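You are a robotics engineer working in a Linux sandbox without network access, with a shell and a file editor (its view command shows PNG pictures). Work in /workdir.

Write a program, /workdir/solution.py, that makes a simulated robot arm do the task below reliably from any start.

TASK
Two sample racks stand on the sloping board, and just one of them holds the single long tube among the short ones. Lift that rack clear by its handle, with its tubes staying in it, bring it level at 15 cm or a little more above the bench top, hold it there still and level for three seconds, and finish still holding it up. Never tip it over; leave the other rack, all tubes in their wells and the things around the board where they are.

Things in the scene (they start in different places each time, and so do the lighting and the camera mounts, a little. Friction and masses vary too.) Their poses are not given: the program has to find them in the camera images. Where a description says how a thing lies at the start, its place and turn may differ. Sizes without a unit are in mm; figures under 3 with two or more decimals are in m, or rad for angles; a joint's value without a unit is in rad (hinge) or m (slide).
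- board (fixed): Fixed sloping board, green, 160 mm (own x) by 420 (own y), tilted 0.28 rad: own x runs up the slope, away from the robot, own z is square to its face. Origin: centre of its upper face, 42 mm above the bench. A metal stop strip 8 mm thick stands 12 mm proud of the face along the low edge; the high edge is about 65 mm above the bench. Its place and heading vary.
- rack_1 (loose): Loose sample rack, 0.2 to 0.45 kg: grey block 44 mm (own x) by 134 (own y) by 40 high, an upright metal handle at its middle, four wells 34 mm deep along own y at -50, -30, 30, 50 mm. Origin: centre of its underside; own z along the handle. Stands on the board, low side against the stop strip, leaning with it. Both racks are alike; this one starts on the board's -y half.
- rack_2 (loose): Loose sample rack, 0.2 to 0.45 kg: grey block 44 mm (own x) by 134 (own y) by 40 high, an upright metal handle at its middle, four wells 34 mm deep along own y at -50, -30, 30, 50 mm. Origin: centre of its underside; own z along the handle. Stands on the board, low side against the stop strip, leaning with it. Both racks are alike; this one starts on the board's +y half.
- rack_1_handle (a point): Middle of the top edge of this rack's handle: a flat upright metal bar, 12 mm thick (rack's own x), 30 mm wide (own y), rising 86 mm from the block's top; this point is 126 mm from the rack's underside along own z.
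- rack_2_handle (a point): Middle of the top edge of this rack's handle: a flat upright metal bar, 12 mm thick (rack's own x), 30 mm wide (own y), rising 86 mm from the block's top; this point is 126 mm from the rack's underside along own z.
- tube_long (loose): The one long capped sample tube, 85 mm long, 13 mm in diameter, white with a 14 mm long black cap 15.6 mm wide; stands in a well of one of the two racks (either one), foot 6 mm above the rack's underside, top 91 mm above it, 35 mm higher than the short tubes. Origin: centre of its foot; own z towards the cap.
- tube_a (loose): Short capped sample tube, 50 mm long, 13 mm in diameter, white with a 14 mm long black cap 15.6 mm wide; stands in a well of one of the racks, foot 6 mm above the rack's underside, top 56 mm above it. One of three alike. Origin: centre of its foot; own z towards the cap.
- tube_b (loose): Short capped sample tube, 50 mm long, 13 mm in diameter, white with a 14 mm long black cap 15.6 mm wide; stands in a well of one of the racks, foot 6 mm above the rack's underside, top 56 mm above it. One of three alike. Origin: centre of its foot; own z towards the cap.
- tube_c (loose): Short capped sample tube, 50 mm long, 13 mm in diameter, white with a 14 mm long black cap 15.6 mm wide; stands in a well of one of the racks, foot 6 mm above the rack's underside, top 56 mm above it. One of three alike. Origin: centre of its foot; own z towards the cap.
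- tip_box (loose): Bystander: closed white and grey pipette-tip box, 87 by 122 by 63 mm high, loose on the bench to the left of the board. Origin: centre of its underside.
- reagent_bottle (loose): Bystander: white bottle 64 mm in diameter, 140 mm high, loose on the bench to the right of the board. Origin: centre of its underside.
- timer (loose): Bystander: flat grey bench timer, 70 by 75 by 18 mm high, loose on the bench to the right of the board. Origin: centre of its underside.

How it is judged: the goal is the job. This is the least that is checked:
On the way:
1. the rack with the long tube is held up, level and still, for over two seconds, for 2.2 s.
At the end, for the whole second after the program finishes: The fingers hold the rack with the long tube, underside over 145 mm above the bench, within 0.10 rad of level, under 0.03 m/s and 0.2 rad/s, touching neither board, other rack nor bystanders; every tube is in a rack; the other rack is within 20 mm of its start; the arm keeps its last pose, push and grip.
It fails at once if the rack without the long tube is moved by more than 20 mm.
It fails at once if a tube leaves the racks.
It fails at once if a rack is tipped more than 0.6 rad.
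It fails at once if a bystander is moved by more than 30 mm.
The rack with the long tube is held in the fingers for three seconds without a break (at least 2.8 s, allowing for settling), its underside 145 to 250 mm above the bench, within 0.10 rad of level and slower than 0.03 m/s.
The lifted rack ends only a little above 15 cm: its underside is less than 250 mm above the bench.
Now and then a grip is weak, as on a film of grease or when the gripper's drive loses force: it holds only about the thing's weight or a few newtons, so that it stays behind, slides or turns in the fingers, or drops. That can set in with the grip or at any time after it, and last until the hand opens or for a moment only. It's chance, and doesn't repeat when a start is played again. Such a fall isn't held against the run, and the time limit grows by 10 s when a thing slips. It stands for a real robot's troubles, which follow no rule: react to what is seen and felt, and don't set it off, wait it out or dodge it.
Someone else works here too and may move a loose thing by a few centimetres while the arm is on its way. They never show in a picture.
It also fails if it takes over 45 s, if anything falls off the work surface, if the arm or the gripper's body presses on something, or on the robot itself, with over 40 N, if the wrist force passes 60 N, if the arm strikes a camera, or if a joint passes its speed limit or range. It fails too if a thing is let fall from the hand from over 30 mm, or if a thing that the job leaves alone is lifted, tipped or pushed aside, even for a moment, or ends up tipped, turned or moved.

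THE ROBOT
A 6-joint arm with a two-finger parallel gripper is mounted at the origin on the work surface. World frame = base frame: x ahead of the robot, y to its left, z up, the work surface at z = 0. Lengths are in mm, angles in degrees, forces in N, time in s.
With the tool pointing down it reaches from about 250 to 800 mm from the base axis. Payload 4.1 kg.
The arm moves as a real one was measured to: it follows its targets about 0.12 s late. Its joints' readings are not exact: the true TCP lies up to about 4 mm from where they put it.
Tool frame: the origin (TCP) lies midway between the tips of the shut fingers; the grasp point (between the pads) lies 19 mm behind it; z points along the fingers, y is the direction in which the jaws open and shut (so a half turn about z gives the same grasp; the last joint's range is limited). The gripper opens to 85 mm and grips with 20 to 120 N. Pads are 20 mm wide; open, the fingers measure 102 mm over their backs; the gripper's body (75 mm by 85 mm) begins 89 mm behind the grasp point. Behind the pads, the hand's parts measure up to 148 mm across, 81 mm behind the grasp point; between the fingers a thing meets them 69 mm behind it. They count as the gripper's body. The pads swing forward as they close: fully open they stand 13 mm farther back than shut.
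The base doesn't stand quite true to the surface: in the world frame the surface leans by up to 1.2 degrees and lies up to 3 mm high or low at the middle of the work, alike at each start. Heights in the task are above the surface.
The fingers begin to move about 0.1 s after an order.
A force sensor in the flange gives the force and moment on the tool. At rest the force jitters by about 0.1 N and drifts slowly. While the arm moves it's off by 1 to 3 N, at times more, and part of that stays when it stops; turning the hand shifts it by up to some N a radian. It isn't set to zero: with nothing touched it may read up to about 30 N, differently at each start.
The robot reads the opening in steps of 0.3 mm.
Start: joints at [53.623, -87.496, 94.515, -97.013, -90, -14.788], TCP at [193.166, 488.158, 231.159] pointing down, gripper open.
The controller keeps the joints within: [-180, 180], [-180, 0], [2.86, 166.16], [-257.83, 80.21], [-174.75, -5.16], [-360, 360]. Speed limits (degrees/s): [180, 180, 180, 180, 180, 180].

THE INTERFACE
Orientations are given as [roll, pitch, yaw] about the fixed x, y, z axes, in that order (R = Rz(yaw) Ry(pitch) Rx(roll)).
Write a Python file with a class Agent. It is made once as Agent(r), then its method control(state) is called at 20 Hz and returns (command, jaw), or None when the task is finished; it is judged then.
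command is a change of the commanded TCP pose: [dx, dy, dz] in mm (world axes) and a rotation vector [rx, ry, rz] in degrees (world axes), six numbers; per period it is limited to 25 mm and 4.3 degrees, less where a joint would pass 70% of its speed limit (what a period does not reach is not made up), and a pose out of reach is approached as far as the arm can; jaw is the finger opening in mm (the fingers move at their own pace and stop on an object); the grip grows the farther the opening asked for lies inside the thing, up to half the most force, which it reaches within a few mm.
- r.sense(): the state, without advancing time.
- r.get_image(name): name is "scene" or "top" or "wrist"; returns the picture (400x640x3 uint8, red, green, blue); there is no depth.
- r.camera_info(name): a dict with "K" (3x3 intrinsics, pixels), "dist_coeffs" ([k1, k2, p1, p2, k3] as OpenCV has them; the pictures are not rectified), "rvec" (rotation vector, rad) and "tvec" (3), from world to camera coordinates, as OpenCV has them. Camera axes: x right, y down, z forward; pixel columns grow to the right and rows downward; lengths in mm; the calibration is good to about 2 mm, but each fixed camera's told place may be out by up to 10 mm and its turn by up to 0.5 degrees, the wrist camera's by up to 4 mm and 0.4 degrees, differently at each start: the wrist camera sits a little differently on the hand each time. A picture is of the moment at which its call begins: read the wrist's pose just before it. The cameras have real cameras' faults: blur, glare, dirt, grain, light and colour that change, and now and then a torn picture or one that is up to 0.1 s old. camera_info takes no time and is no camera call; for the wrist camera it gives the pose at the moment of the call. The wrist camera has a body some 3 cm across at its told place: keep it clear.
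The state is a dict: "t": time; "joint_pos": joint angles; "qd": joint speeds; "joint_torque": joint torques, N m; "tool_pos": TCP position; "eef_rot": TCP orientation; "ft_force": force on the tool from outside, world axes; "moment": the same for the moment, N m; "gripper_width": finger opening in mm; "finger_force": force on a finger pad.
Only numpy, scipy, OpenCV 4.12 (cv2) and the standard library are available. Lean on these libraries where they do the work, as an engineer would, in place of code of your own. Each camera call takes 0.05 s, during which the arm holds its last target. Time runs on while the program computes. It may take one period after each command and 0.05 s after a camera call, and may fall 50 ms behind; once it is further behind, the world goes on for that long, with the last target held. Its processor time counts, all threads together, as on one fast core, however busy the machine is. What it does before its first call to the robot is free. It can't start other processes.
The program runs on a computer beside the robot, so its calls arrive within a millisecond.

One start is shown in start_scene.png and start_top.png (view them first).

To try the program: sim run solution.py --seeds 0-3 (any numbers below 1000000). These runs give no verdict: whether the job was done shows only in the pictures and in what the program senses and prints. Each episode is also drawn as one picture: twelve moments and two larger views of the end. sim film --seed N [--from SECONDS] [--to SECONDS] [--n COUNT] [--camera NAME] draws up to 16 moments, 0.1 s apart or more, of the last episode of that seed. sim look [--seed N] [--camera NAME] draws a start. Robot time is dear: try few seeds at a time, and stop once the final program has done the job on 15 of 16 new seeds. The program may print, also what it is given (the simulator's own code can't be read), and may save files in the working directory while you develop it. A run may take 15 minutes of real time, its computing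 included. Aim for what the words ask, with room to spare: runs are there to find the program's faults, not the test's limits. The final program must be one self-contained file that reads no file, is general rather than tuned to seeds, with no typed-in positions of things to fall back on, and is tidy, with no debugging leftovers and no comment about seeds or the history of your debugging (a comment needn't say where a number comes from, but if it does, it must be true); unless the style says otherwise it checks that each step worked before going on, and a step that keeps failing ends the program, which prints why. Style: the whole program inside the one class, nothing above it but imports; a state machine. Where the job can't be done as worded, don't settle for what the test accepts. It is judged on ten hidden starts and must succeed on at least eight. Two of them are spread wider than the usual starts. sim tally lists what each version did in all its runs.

View /workdir/start_scene.png

View /workdir/start_top.png

```bash
cd /workdir; ls -la; sim --help; sim run --help; sim look --help; sim film --help; nproc; python3 -V
```

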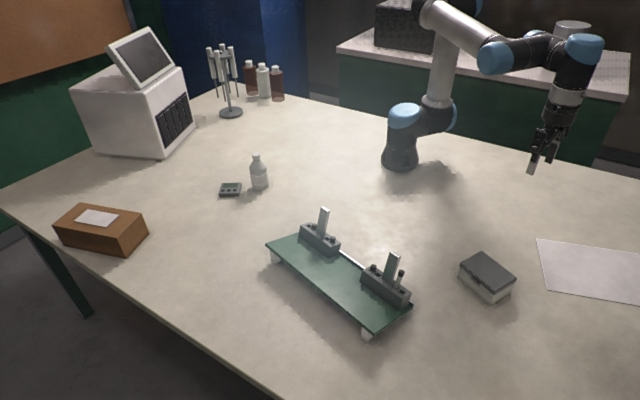

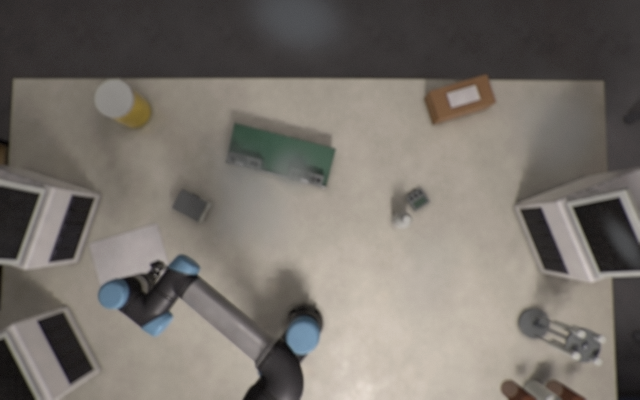

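```text
total 584
drwxr-xr-x  3 agent agent   4096 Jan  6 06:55 .
drwxr-xr-x 23 root  root    4096 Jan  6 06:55 ..
drwxr-xr-x  2 agent agent   4096 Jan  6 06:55 pics
-rw-r--r--  1 agent agent 294415 Jan  1  1970 start_scene.png
-rw-r--r--  1 agent agent 286727 Jan  1  1970 start_top.png
usage: sim [-h] {run,look,film,tally} ...

positional arguments:
  {run,look,film,tally}

options:
  -h, --help            show this help message and exit
usage: sim run [-h] [--seeds SEEDS] [--film] program

positional arguments:
  program

options:
  -h, --help     show this help message and exit
  --seeds SEEDS
  --film
usage: sim look [-h] [--seed SEED] [--camera CAMERA]

options:
  -h, --help       show this help message and exit
  --seed SEED
  --camera CAMERA
usage: sim film [-h] [--seed SEED] [--from START] [--to STOP] [--n N]
                [--camera CAMERA]

options:
  -h, --help       show this help message and exit
  --seed SEED
  --from START
  --to STOP
  --n N
  --camera CAMERA
4
Python 3.13.15
```

```bash
cd /workdir; mkdir -p d; cat > probe.py <<'E'
import numpy as np, cv2, pickle, os, time
class Agent:
    def __init__(s,r):
        s.r=r
    def control(s,st):
        out={'st':st}
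        for n in ['scene','top','wrist']:
            out[n]=(s.r.camera_info(n),s.r.get_image(n))
        k=len([f for f in os.listdir('d') if f.startswith('p')])
        pickle.dump(out,open(f'd/p{k}.pkl','wb'))
        if k==0:
            print(st)
            for n in ['scene','top','wrist']: print(out[n][0])
        return None
E
sim run probe.py --seeds 0-5; ls d pics; sim tally
```

```text
seed 0: ran (1.45 s)
  peaks (forces smoothed over 0.04 s; joint_speed as a share of its limit): {'wrist_N': 0.03, 'joint_speed': 0.0}
  printed:
    {'t': 0.0, 'joint_pos': array([ 53.62334923, -87.49615571,  94.51534707, -97.01321387,
           -90.00021046, -14.78849906]), 'qd': array([ 0.11046494, -0.05130601, -0.20321431, -0.0754336 , -0.159203  ,
           -0.01167676]), 'joint_torque': array([ 2.79170363e-01, -2.48962293e+01, -2.29310313e+01, -2.56328671e+00,
            8.37600504e-04,  2.24886688e-02]), 'tool_pos': array([193.16363888, 488.15757837, 231.15471583]), 'eef_rot': array([-1.79998678e+02,  5.83319877e-03,  6.84118484e+01]), 'ft_force': array([ 2.96550583,  5.42271297, -9.06537456]), 'moment': array([ 0.13264735, -0.17172321, -0.05807005]), 'finger_force': 0.0, 'gripper_width': 85.466}
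    {'K': array([[390.29,   0.  , 325.39],
           [  0.  , 389.74, 200.27],
           [  0.  ,   0.  ,   1.  ]]), 'dist_coeffs': array([-0.05142,  0.05872, -0.00047,  0.00085, -0.01933]), 'rvec': array([ 1.19708791,  2.23675434, -1.03261176]), 'tvec': array([ 285.72843557, -162.99153867, 1579.0942571 ])}
    {'K': array([[393.66,   0.  , 311.07],
           [  0.  , 392.64, 201.75],
           [  0.  ,   0.  ,   1.  ]]), 'dist_coeffs': array([-0.05142,  0.05377, -0.00019,  0.00067, -0.01749]), 'rvec': array([ 2.16883171, -2.19065248,  0.09981751]), 'tvec': array([ -40.72930043,  500.99829356, 1544.43231271])}
    {'K': array([[359.62222222,   0.        , 319.5       ],
           [  0.        , 360.91111111, 199.5       ],
           [  0.        ,   0.        ,   1.        ]]), 'dist_coeffs': array([-0.06536,  0.06   ,  0.     ,  0.     ,  0.     ]), 'rvec': array([-2.85425126,  0.54403819,  0.06426088]), 'tvec': array([  2.80677569, 478.98255356, 547.71304762])}
seed 1: ran (1.45 s)
  peaks (forces smoothed over 0.04 s; joint_speed as a share of its limit): {'wrist_N': 0.03, 'joint_speed': 0.0}
seed 2: ran (1.45 s)
  peaks (forces smoothed over 0.04 s; joint_speed as a share of its limit): {'wrist_N': 0.03, 'joint_speed': 0.0}
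seed 3: ran (1.45 s)
  peaks (forces smoothed over 0.04 s; joint_speed as a share of its limit): {'wrist_N': 0.03, 'joint_speed': 0.0}
seed 4: ran (1.45 s)
  peaks (forces smoothed over 0.04 s; joint_speed as a share of its limit): {'wrist_N': 0.03, 'joint_speed': 0.0}
seed 5: ran (1.45 s)
  peaks (forces smoothed over 0.04 s; joint_speed as a share of its limit): {'wrist_N': 0.03, 'joint_speed': 0.0}
6 run
d:
p0.pkl
p1.pkl
p2.pkl
p3.pkl
p4.pkl
p5.pkl

pics:
version 1, probe.py: 6 runs, on seeds 0-5; peak wrist force 0 N, highest fall 0 mm, largest shift of a thing to be left alone 0 mm
The program as it stands hasn't run.
```

```bash
cd /workdir; cat > v.py <<'E'
import pickle,cv2,numpy as np
from scipy.spatial.transform import Rotation as Ro
rows=[]
for k in range(6):
    o=pickle.load(open(f'd/p{k}.pkl','rb'))
    rows.append(np.hstack([o[n][1] for n in ['scene','top','wrist']]))
    for n in ['scene','top','wrist']:
        c=o[n][0];R=cv2.Rodrigues(c['rvec'])[0];p=-R.T@c['tvec']
        if n=='wrist':
            Rt=Ro.from_euler('xyz',o['st']['eef_rot'],degrees=True).as_matrix()
            print((Rt.T@(p-o['st']['tool_pos'])).round(1),(Rt.T@R.T).round(3).tolist())
        else: print(n,p.round())
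cv2.imwrite('d/a.png',np.vstack(rows[:3])[...,::-1]);cv2.imwrite('d/b.png',np.vstack(rows[3:])[...,::-1])
E
python3 v.py
```

View /workdir/d/a.png

View /workdir/d/b.png

```text
scene [1250.  484.  897.]
top [ 366.  -37. 1582.]
[  70.2   -3.3 -187.4] [[0.0, -0.972, -0.237], [1.0, -0.0, 0.001], [-0.001, -0.237, 0.972]]
scene [1255.  463.  855.]
top [ 343.  -25. 1600.]
[  70.2   -3.3 -187.4] [[0.0, -0.972, -0.237], [1.0, -0.0, 0.001], [-0.001, -0.237, 0.972]]
scene [1269.  479.  880.]
top [ 370.  -26. 1610.]
[  70.2   -3.3 -187.4] [[0.0, -0.972, -0.237], [1.0, -0.0, 0.001], [-0.001, -0.237, 0.972]]
scene [1269.  493.  879.]
top [ 358.  -10. 1610.]
[  70.2   -3.3 -187.4] [[0.0, -0.972, -0.237], [1.0, -0.0, 0.001], [-0.001, -0.237, 0.972]]
scene [1259.  474.  881.]
top [ 355.  -14. 1590.]
[  70.2   -3.3 -187.4] [[0.0, -0.972, -0.237], [1.0, -0.0, 0.001], [-0.001, -0.237, 0.972]]
scene [1266.  502.  883.]
top [ 345.  -38. 1601.]
[  70.2   -3.3 -187.4] [[0.0, -0.972, -0.237], [1.0, -0.0, 0.001], [-0.001, -0.237, 0.972]]
```

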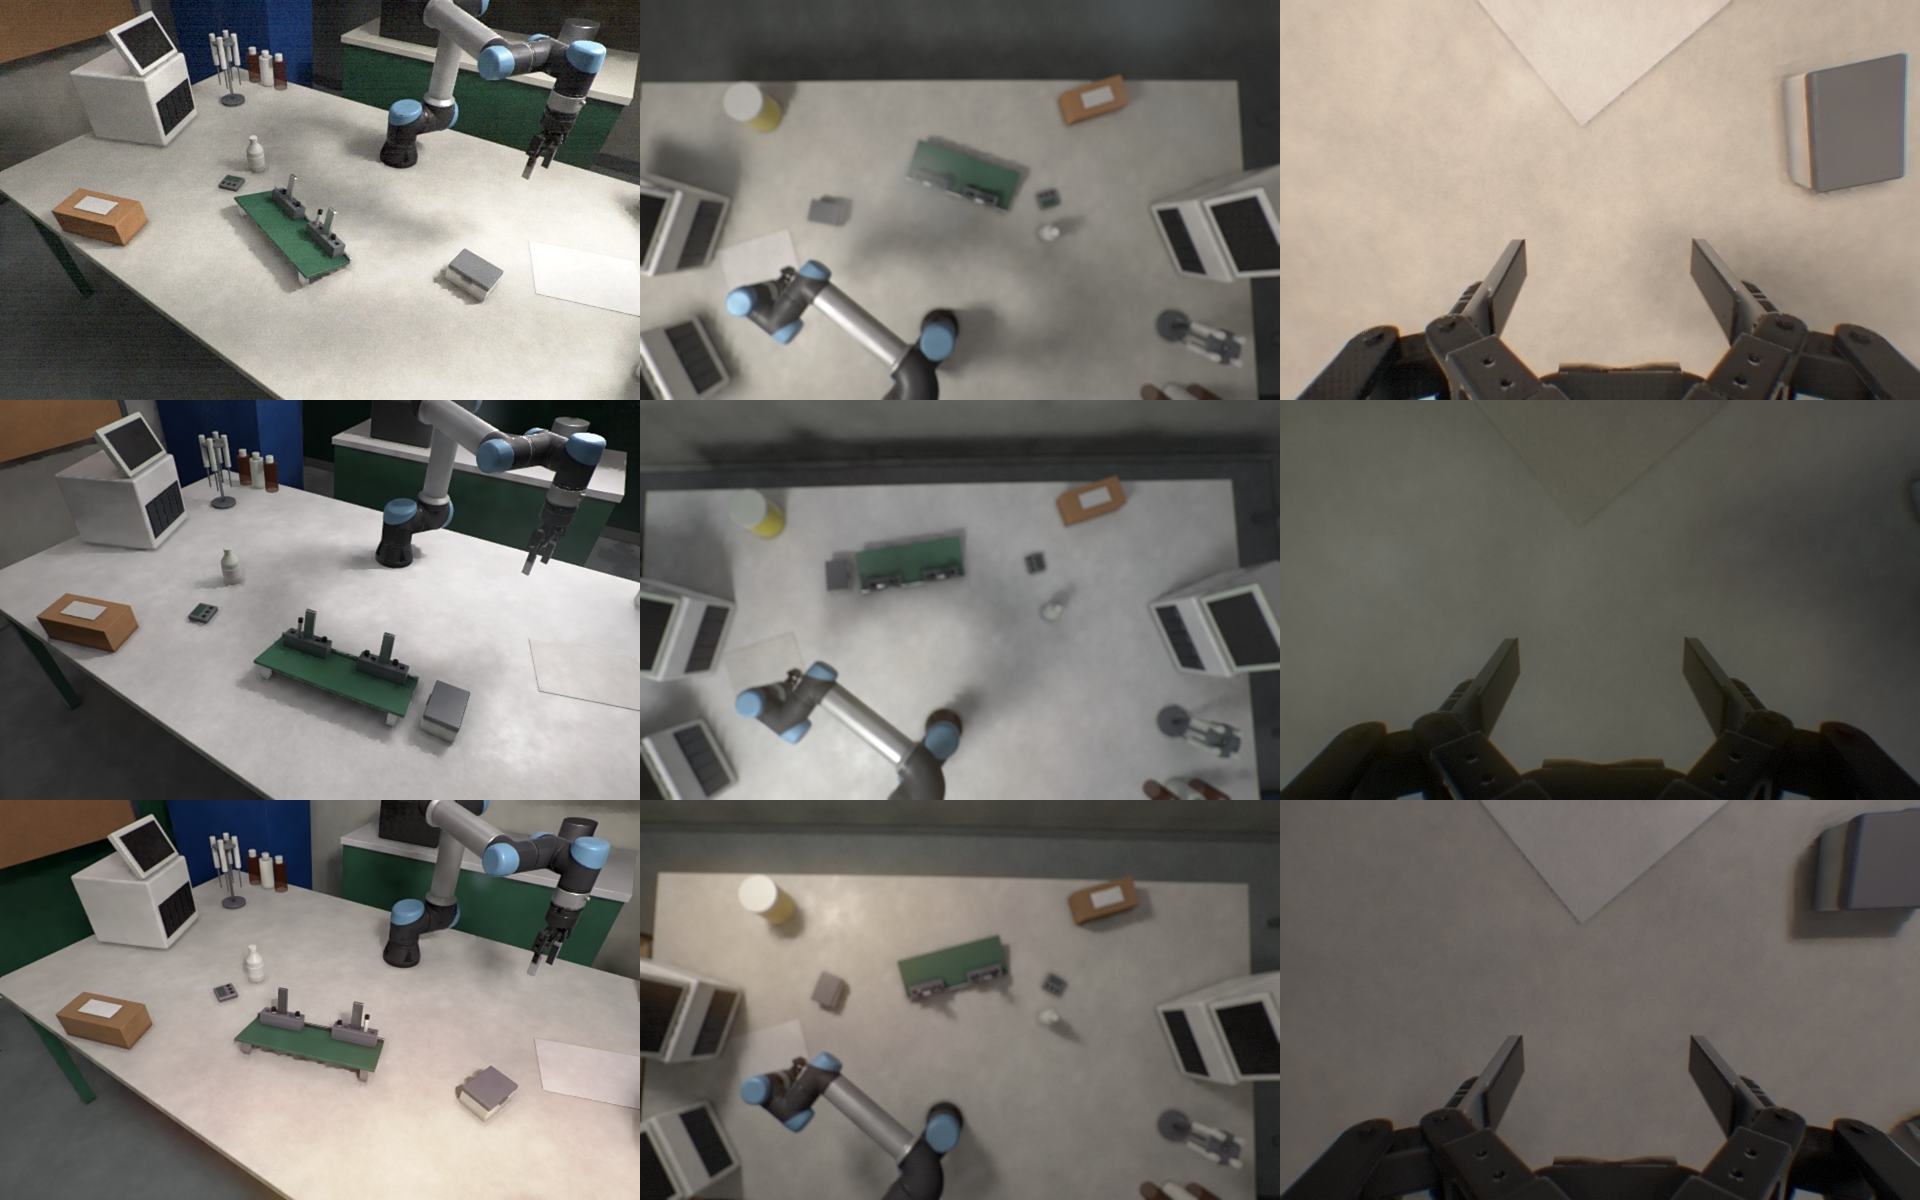

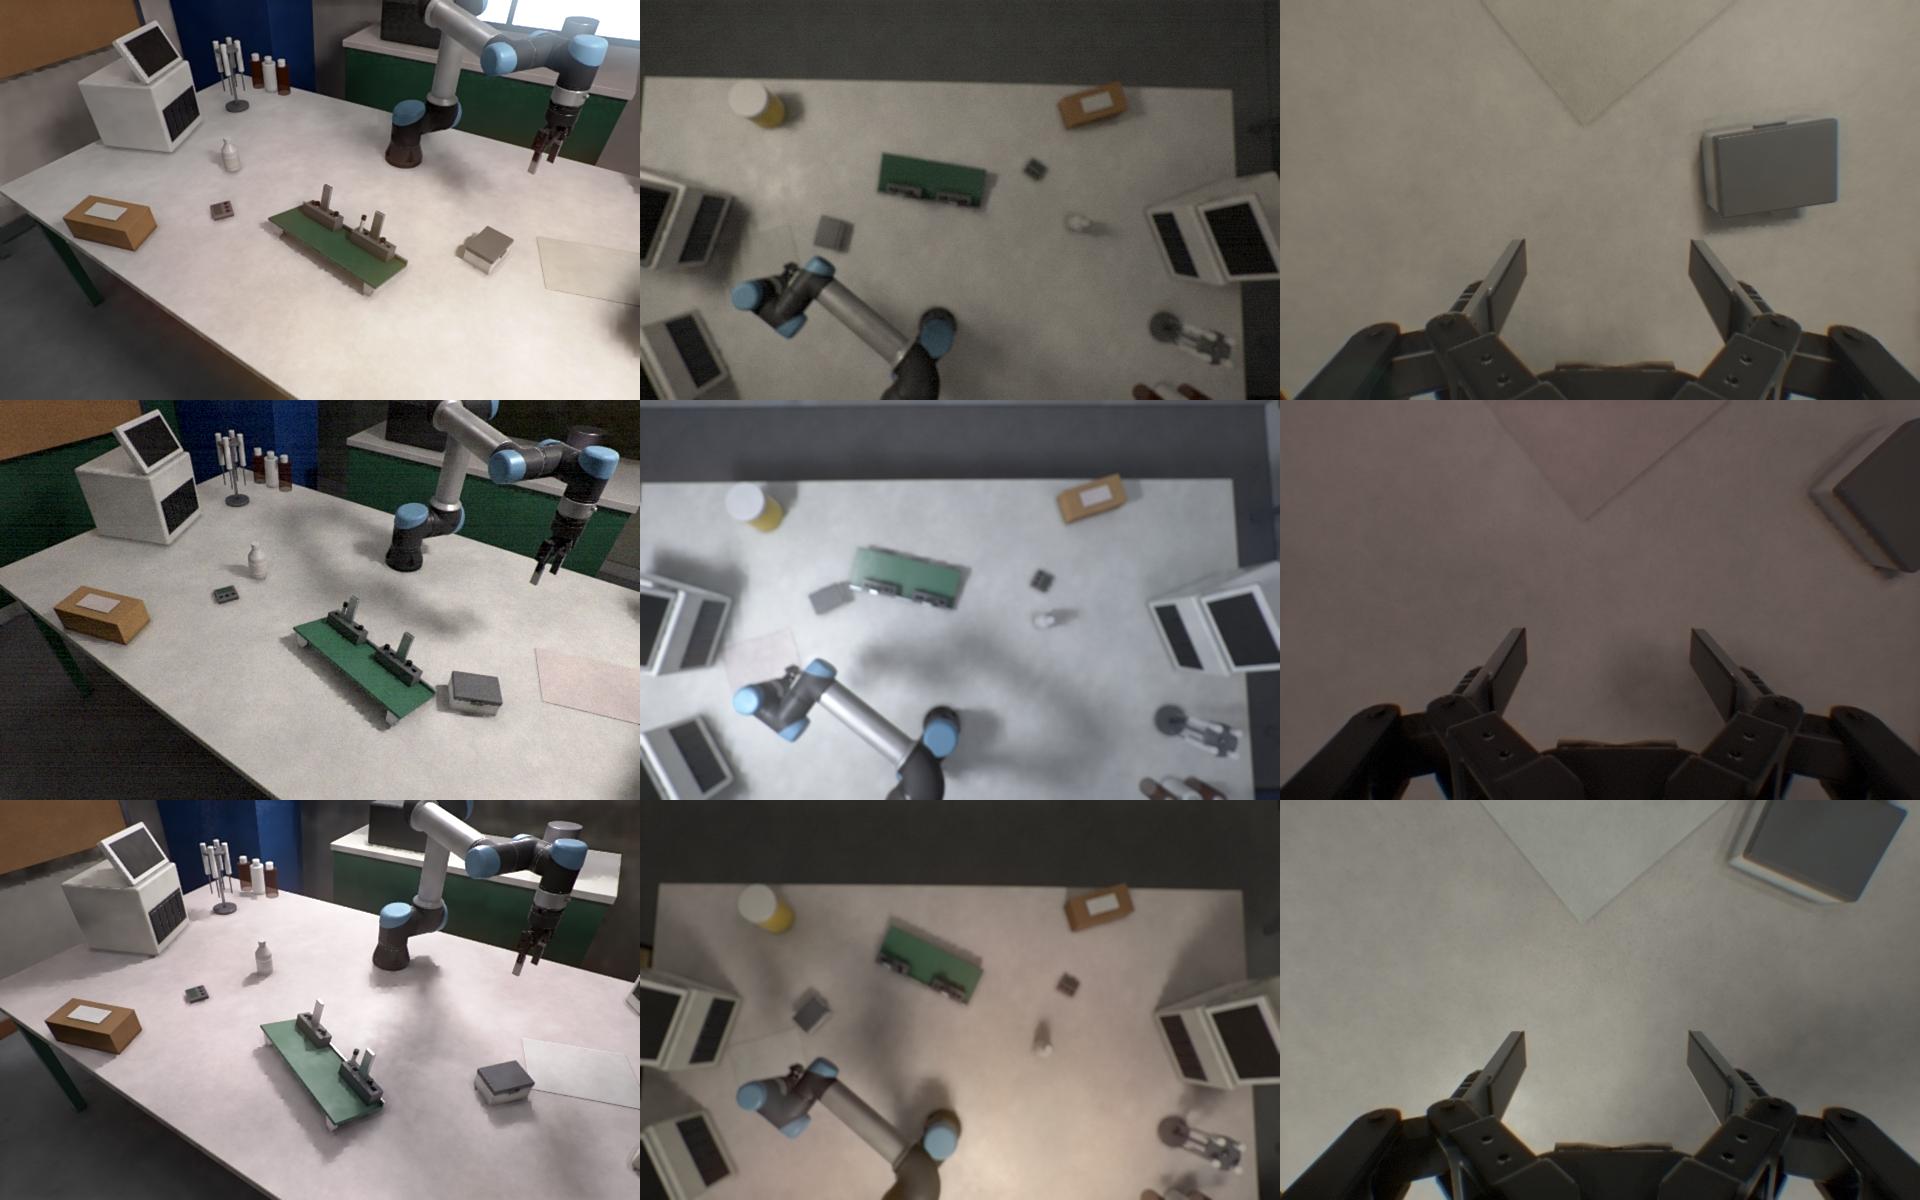

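```bash
cd /workdir; cat > probe.py <<'E'
import numpy as np, cv2, pickle, os, time
from scipy.spatial.transform import Rotation as Ro
def project(c,P):
    R=cv2.Rodrigues(c['rvec'])[0];q=P@R.T+c['tvec'];x=q[...,0]/q[...,2];y=q[...,1]/q[...,2]
    k1,k2,p1,p2,k3=c['dist_coeffs'];r=x*x+y*y;f=1+r*(k1+r*(k2+r*k3));K=c['K']
    return np.stack([K[0,0]*(x*f+2*p1*x*y+p2*(r+2*x*x))+K[0,2],K[1,1]*(y*f+p1*(r+2*y*y)+2*p2*x*y)+K[1,2]],-1)
def board(views):
    xs=np.arange(200,1000,5.);ys=np.arange(-550,550,5.)
    P=np.stack([*np.meshgrid(xs,ys),np.full((len(ys),len(xs)),42.)],-1)
    G=0
    for c,im in views:
        uv=project(c,P).astype(np.float32)
        o=np.log(cv2.remap(cv2.GaussianBlur(im,(0,0),1).astype(np.float32),uv,None,cv2.INTER_LINEAR,borderMode=cv2.BORDER_REPLICATE)+10)
        g=o[...,1]-.7*o[...,0]-.3*o[...,2];g-=np.median(g);G=G+np.clip(g,0,.2)/.4
    best=(-9,)
    u,v=np.meshgrid(np.arange(-55,56)*5.,np.arange(-55,56)*5.)
    for a in np.radians(np.arange(-60,61,2)):
        x=u*np.cos(a)+v*np.sin(a);y=-u*np.sin(a)+v*np.cos(a)
        i=(abs(x)<77)&(abs(y)<210);o=(abs(x)<107)&(abs(y)<240)&~i
        s=cv2.filter2D(G,-1,(i/i.sum()-o/o.sum()).astype(np.float32))
        _,m,_,l=cv2.minMaxLoc(s)
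        if m>best[0]:best=(m,xs[l[0]],ys[l[1]],a)
    return best
class Agent:
    def __init__(s,r):
        s.r=r;s.g=s.run()
    def control(s,st):
        s.st=st
        return next(s.g,None)
    def go(s,p,R):
        p0=s.st['tool_pos'];R0=Ro.from_euler('xyz',s.st['eef_rot'],degrees=True)
        w=(R*R0.inv()).as_rotvec(degrees=True);d=p-p0
        n=int(max(np.linalg.norm(d)/18,np.linalg.norm(w)/3.5,4)*1.5)+1
        t=np.linspace(0,1,n+1);t=np.diff(3*t*t-2*t**3)
        for a in t: yield np.r_[d*a,w*a],85
        for a in range(8): yield np.zeros(6),85
        print('err',(s.st['tool_pos']-p).round(1),s.st['joint_pos'].round(),s.st['ft_force'].round(1),s.st['t'])
    def snap(s,n):
        return s.r.camera_info(n),s.r.get_image(n)
    def run(s):
        out={n:s.snap(n) for n in ['scene','top','wrist']}
        b=board([out['scene'],out['top']]);print(b);out['b']=b
        c=np.array([b[1],b[2],42]);Z=Ro.from_euler('z',b[3]);B=Z*Ro.from_euler('y',-.28)
        D=Ro.from_euler('x',np.pi)
        yield from s.go(c+Z.apply([-40,0,190]),Z*D)
        out['s1']=s.snap('wrist');out['st1']=s.st
        yield from s.go(c+Z.apply([0,0,175]),Z*Ro.from_euler('y',.17)*D)
        out['s2']=s.snap('wrist');out['st2']=s.st
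        for k,y in (('g1',105),('g2',-105)):
            yield from s.go(c+B.apply([-50,y,165]),B*Ro.from_euler('z',np.pi/2)*D)
            out[k]=s.snap('wrist');out['st'+k]=s.st
        k=len([f for f in os.listdir('d') if f.startswith('q')])
        pickle.dump(out,open(f'd/q{k}.pkl','wb'))
E
python3 - <<'E'
import pickle,time,numpy as np
from probe import *
for k in range(6):
    o=pickle.load(open(f'd/p{k}.pkl','rb'));t=time.process_time()
    print(np.round(board([o['top'],o['scene']]),2),np.round(board([o['top']]),2),np.round(board([o['scene']]),2),time.process_time()-t)
E
sim run probe.py --seeds 0-5
python3 - <<'E'
import pickle,cv2,numpy as np
rows=[np.hstack([pickle.load(open(f'/workdir/d/q{k}.pkl','rb'))[n][1] for n in ['s1','s2','g1']]) for k in range(6)]
cv2.imwrite('/workdir/d/a.png',np.vstack(rows[:3])[...,::-1]);cv2.imwrite('/workdir/d/b.png',np.vstack(rows[3:])[...,::-1])
E
```

View /workdir/d/a.png

View /workdir/d/b.png

```text
[ 6.20e-01  6.05e+02 -1.00e+02 -3.50e-01] [ 3.10e-01  6.15e+02 -1.00e+02 -3.50e-01] [ 3.5e-01  5.9e+02 -9.5e+01 -3.8e-01] 0.56641232
[7.0e-01 6.6e+02 1.3e+02 1.4e-01] [3.60e-01 6.55e+02 1.40e+02 1.40e-01] [3.70e-01 6.70e+02 1.25e+02 1.40e-01] 0.47439217300000003
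[ 6.40e-01  6.25e+02 -2.50e+01  2.80e-01] [ 3.40e-01  6.25e+02 -3.00e+01  2.80e-01] [ 3.10e-01  6.25e+02 -2.00e+01  2.10e-01] 0.4693128809999998
[ 6.70e-01  5.95e+02  4.00e+01 -1.40e-01] [ 3.80e-01  5.95e+02  3.50e+01 -1.40e-01] [ 3.00e-01  5.85e+02  4.50e+01 -1.70e-01] 0.46666470400000026
[ 7.00e-01  5.90e+02  1.35e+02 -2.40e-01] [ 3.20e-01  5.90e+02  1.35e+02 -2.40e-01] [ 3.90e-01  5.85e+02  1.35e+02 -2.40e-01] 0.50190336
[ 6.7e-01  6.5e+02  6.5e+01 -4.5e-01] [ 3.70e-01  6.55e+02  6.50e+01 -4.50e-01] [ 3.1e-01  6.5e+02  6.5e+01 -4.9e-01] 0.5027642779999999
seed 0: ran (9.47 s, 0.07 s of it while the program computed)
  peaks (forces smoothed over 0.04 s; joint_speed as a share of its limit): {'wrist_N': 1.99, 'joint_speed': 0.34}
  printed:
    (0.622776985168457, np.float64(605.0), np.float64(-100.0), np.float64(-0.3490658503988659))
    err [-0.  0. -0.] [-22. -81.  87. -96. -90.  -2.] [ 8.1 -2.3 -9.1] 3.5167
    err [ 0. -0. -0.] [-22. -68.  70. -83. -90.  -2.] [  8.3  -2.  -10.4] 4.3167
    err [-0.  0.  0.] [  -9.  -91.  111. -125.  -93.  -80.] [ 2.9  5.2 -9.3] 6.7667
    err [-0. -0. -0.] [ -37.  -99.  118. -124.  -85. -107.] [ 3.1  5.9 -9.4] 8.1167
seed 1: ran (8.96 s, 0.11 s of it while the program computed)
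  peaks (forces smoothed over 0.04 s; joint_speed as a share of its limit): {'wrist_N': 2.01, 'joint_speed': 0.42}
  printed:
    (0.703999400138855, np.float64(660.0), np.float64(130.0), np.float64(0.13962634015954636))
    err [-0. -0. -0.] [ -1. -73.  77. -94. -90.  -9.] [-4.4 -5.3 -2.5] 3.0083
    err [ 0. -0. -0.] [  0. -59.  57. -79. -91.  -8.] [-3.5 -5.4 -2.4] 3.8083
    err [-0.  0.  0.] [   9.  -86.  106. -126.  -90.  -89.] [ 1.  -3.4 -1.5] 6.2583
    err [-0. -0. -0.] [ -15.  -88.  108. -124.  -84. -113.] [ 0.9 -3.1 -1.2] 7.6083
seed 2: ran (9.02 s, 0.12 s of it while the program computed)
  peaks (forces smoothed over 0.04 s; joint_speed as a share of its limit): {'wrist_N': 2.0, 'joint_speed': 0.33}
  printed:
    (0.6681665778160095, np.float64(595.0), np.float64(40.0), np.float64(-0.13962634015954636))
    err [ 0. -0. -0.] [ -9. -83.  90. -96. -90.  -1.] [-2.1 -2.6 -8.1] 3.0667
    err [ 0. -0. -0.] [ -9. -70.  74. -84. -90.  -1.] [-2.2 -3.1 -7.4] 3.8667
    err [-0.  0.  0.] [   5.  -93.  112. -125.  -93.  -78.] [-0.  -1.9 -7.4] 6.3167
    err [ 0.  0. -0.] [ -25. -102.  120. -124.  -85. -106.] [-0.4 -1.1 -7.4] 7.6667
seed 3: ran (9.33 s, 0.08 s of it while the program computed)
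  peaks (forces smoothed over 0.04 s; joint_speed as a share of its limit): {'wrist_N': 1.99, 'joint_speed': 0.38}
  printed:
    (0.6417202353477478, np.float64(625.0), np.float64(-25.0), np.float64(0.2792526803190927))
    err [ 0. -0.  0.] [-17. -79.  85. -96. -90. -33.] [ 2.8 -1.2  0.2] 3.3833
    err [ 0.  0. -0.] [-12. -66.  69. -84. -95. -28.] [ 2.7 -0.9 -0.2] 4.1833
    err [-0. -0.  0.] [ -15.  -99.  117. -122.  -82. -120.] [2.2 0.5 0.5] 6.6333
    err [-0.  0. -0.] [ -35.  -87.  105. -118.  -78. -140.] [1.5 0.7 0. ] 7.9833
seed 4: ran (9.05 s, 0.1 s of it while the program computed)
  peaks (forces smoothed over 0.04 s; joint_speed as a share of its limit): {'wrist_N': 2.01, 'joint_speed': 0.33}
  printed:
    (0.6678701043128967, np.float64(650.0), np.float64(65.0), np.float64(-0.4537856055185257))
    err [ 0. -0. -0.] [ -5. -74.  79. -95. -90.  21.] [-5.3  4.6 -1.9] 3.1
    err [ 0. -0. -0.] [ -8. -63.  63. -81. -87.  18.] [-5.2  4.8 -1.5] 3.9
    err [-0.  0.  0.] [  11.  -77.   94. -120. -100.  -54.] [-6.7 -0.6 -2.7] 6.35
    err [0. 0. 0.] [ -11.  -96.  115. -125.  -94.  -76.] [-6.9  0.2 -2.9] 7.7
seed 5: ran (8.71 s, 0.11 s of it while the program computed)
  peaks (forces smoothed over 0.04 s; joint_speed as a share of its limit): {'wrist_N': 2.0, 'joint_speed': 0.3}
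  printed:
    (0.7030958533287048, np.float64(590.0), np.float64(135.0), np.float64(-0.24434609527920614))
    err [-0. -0. -0.] [  1. -81.  88. -96. -90.  15.] [ 4.3 -7.8 -1. ] 2.7583
    err [ 0. -0. -0.] [ -1. -70.  73. -84. -88.  13.] [ 5.2 -8.2 -1.9] 3.5583
    err [-0.  0.  0.] [  18.  -85.  104. -123.  -98.  -59.] [ 0.  -6.7 -1.9] 6.0083
    err [0. 0. 0.] [  -9. -103.  121. -124.  -91.  -85.] [-0.4 -6.3 -2.1] 7.3583
seed 0 drawn, picture: /workdir/pics/film_12_0.png
seed 1 drawn, picture: /workdir/pics/film_12_1.png
seed 2 drawn, picture: /workdir/pics/film_12_2.png
seed 3 drawn, picture: /workdir/pics/film_12_3.png
seed 4 drawn, picture: /workdir/pics/film_12_4.png
seed 5 drawn, picture: /workdir/pics/film_12_5.png
6 run
```

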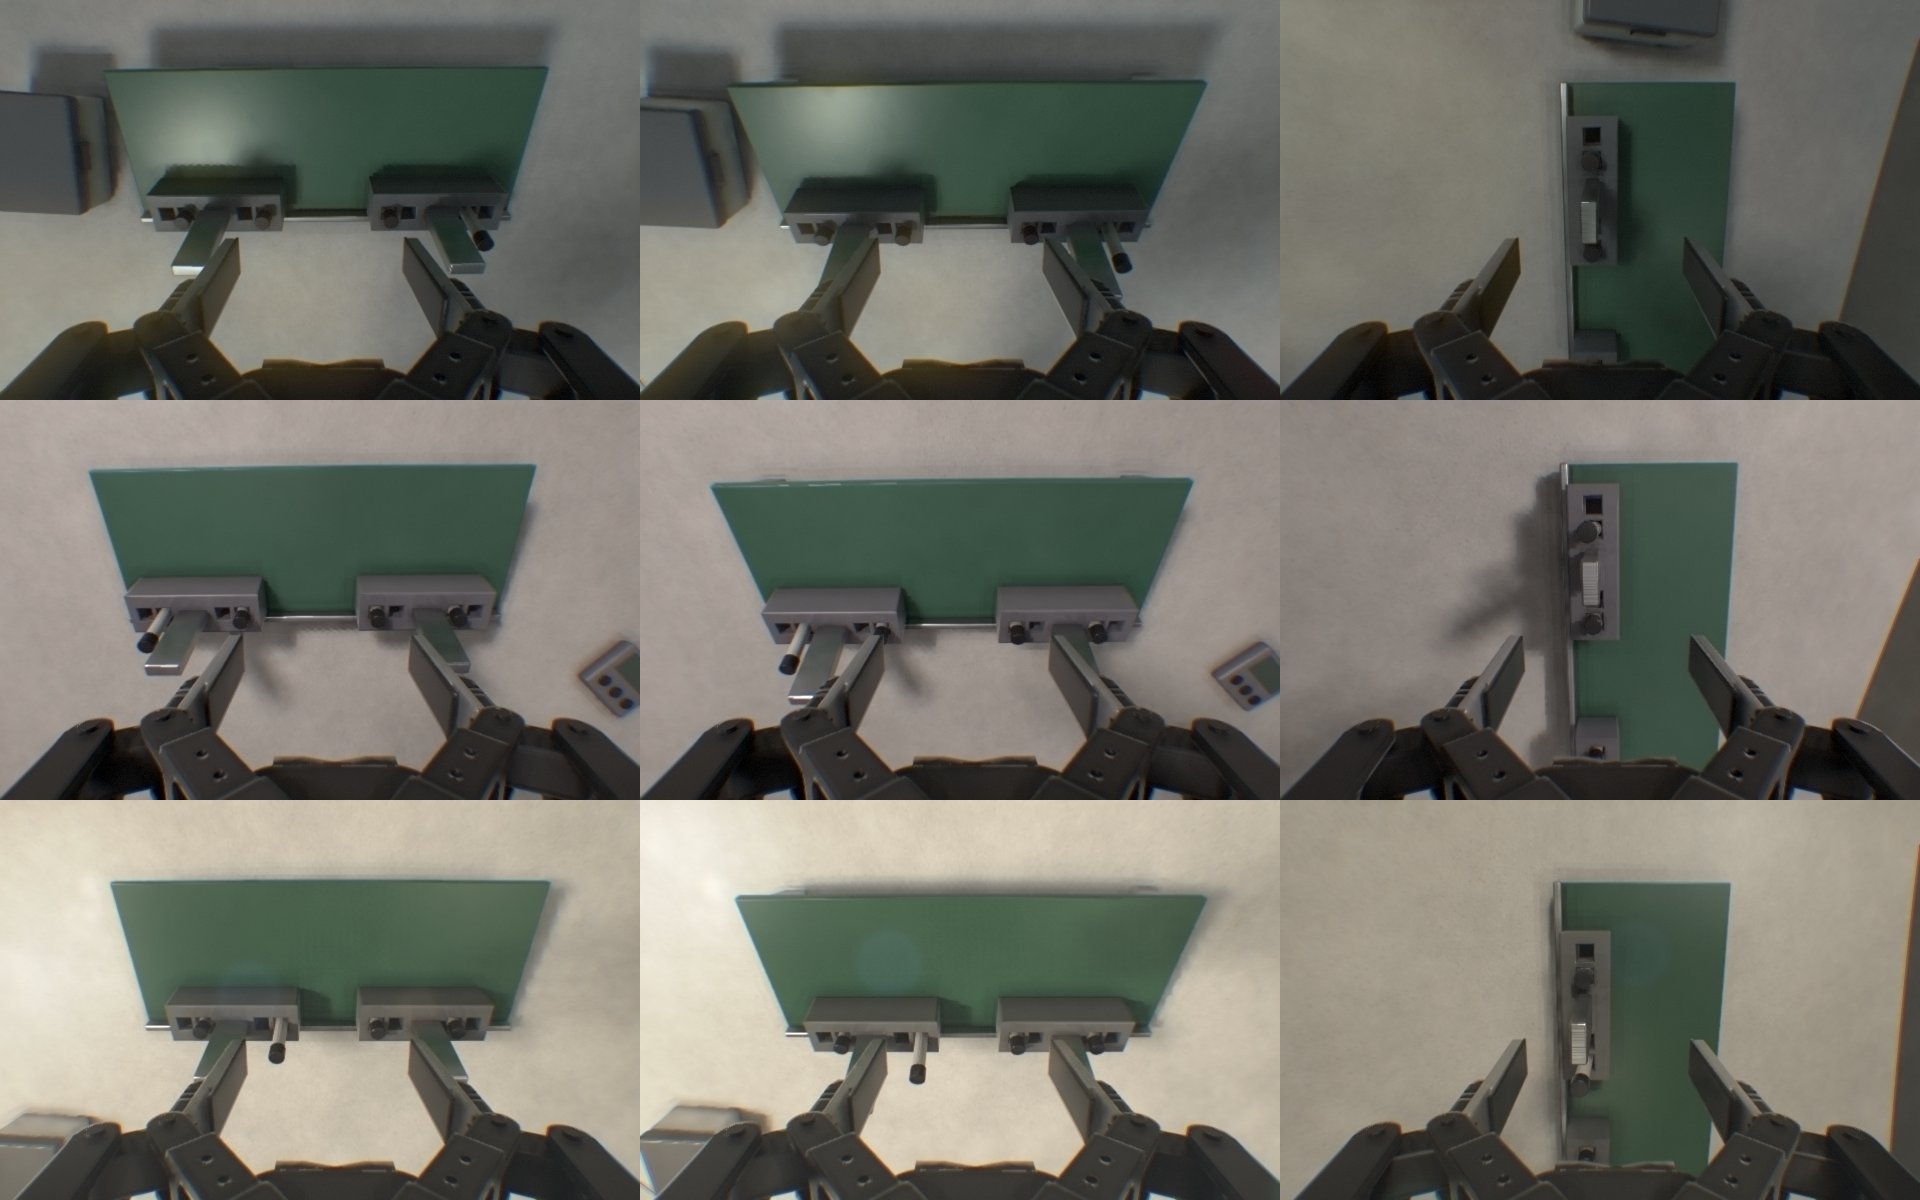

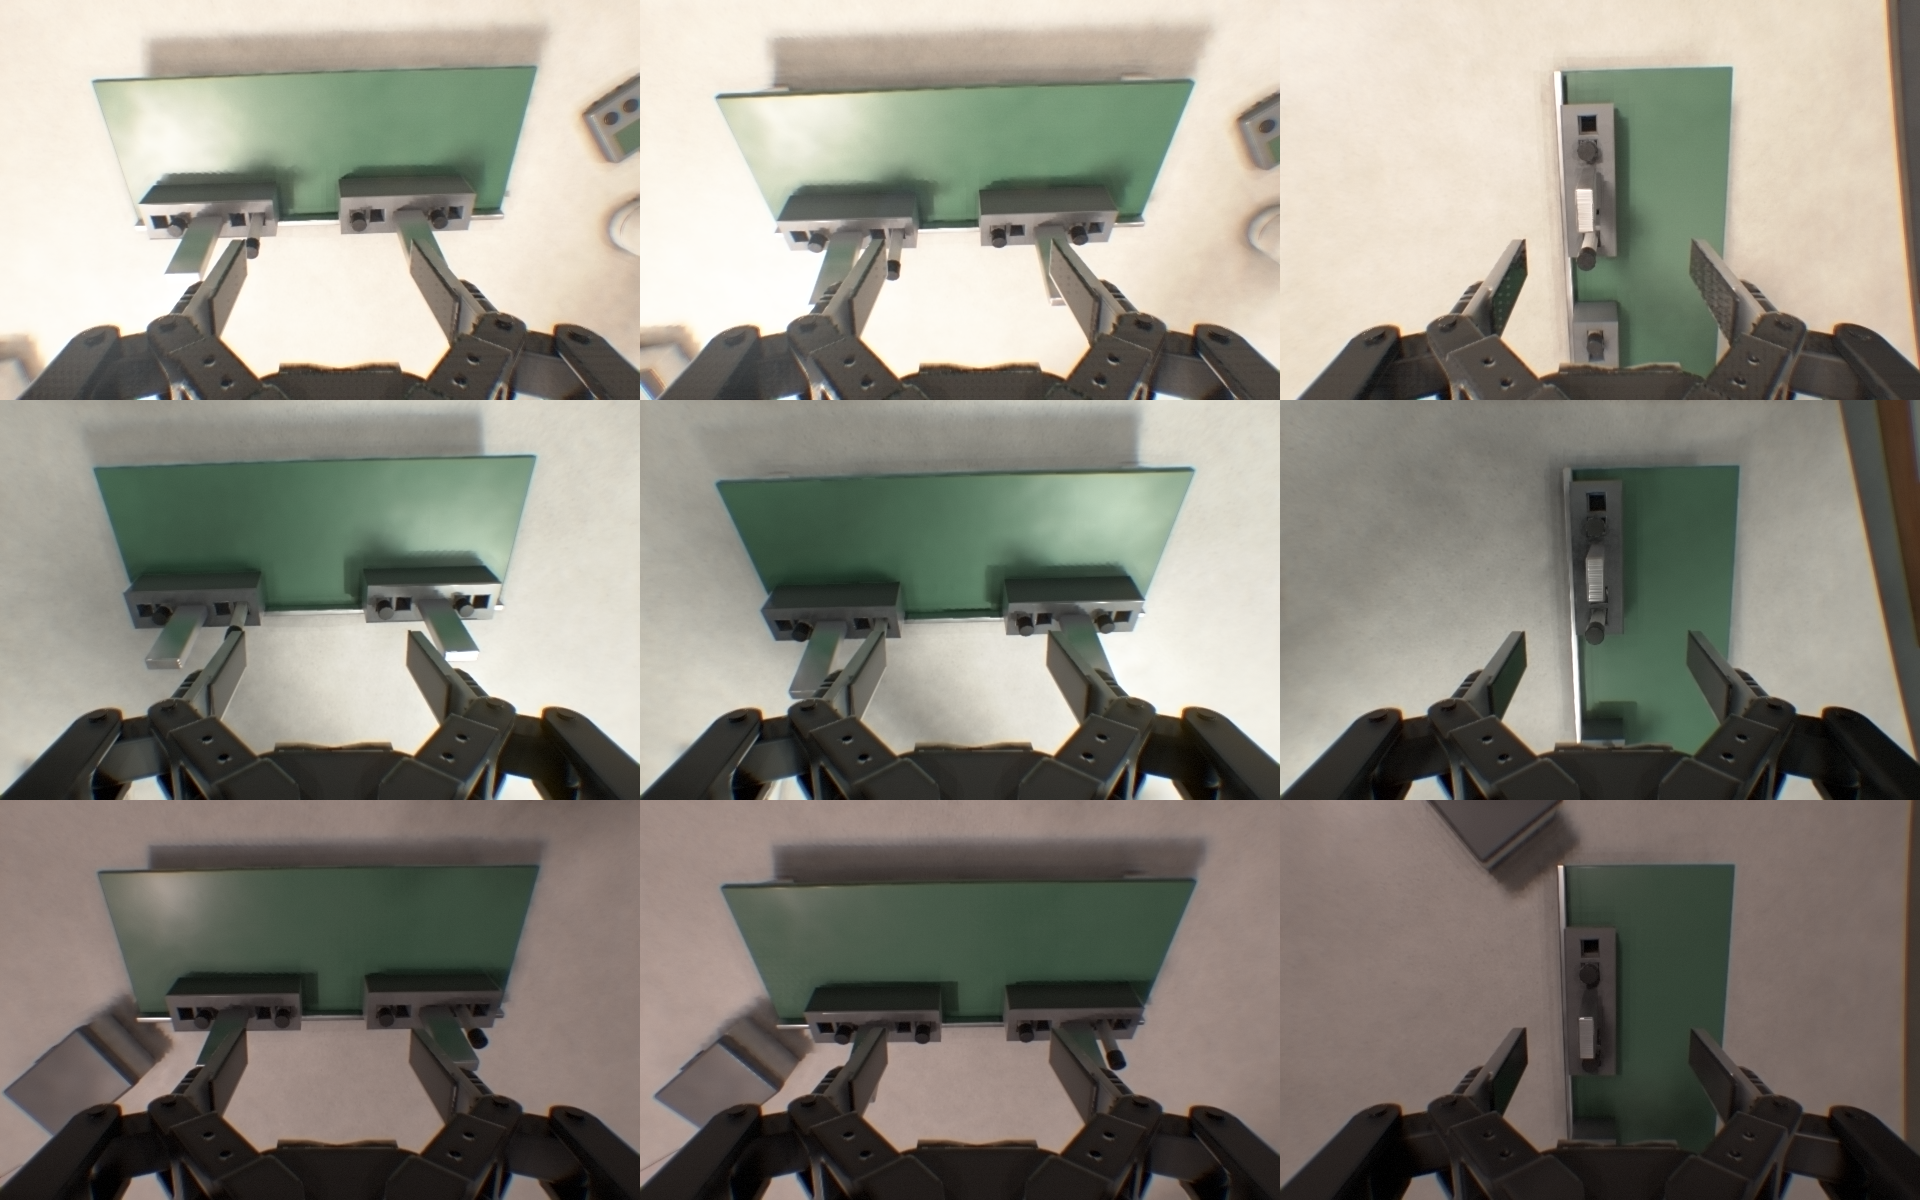

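```bash
cd /workdir; cat > v.py <<'E'
import pickle,cv2,numpy as np
from probe import *
t=[];u=[]
for k in [1,2,3]:
    o=pickle.load(open(f'd/q{k}.pkl','rb'))
    c,im=o['g1'];st=o['stg1']
    Rt=Ro.from_euler('xyz',st['eef_rot'],degrees=True)
    big=cv2.resize(im,None,fx=4,fy=4,interpolation=cv2.INTER_CUBIC)
    for y in (-42.7,42.7):
        P=Rt.apply([[11,y,-13],[-11,y,-13],[-11,y,-50.5],[11,y,-50.5]])+st['tool_pos']
        for p in project(c,P): cv2.circle(big,tuple(((p+.5)*4).astype(int)),3,(255,0,0),-1)
    t.append(big[200:1500,700:1900])
cv2.imwrite('d/a.png',np.hstack(t[:2])[...,::-1])
E
python3 v.py
```

View /workdir/d/a.png

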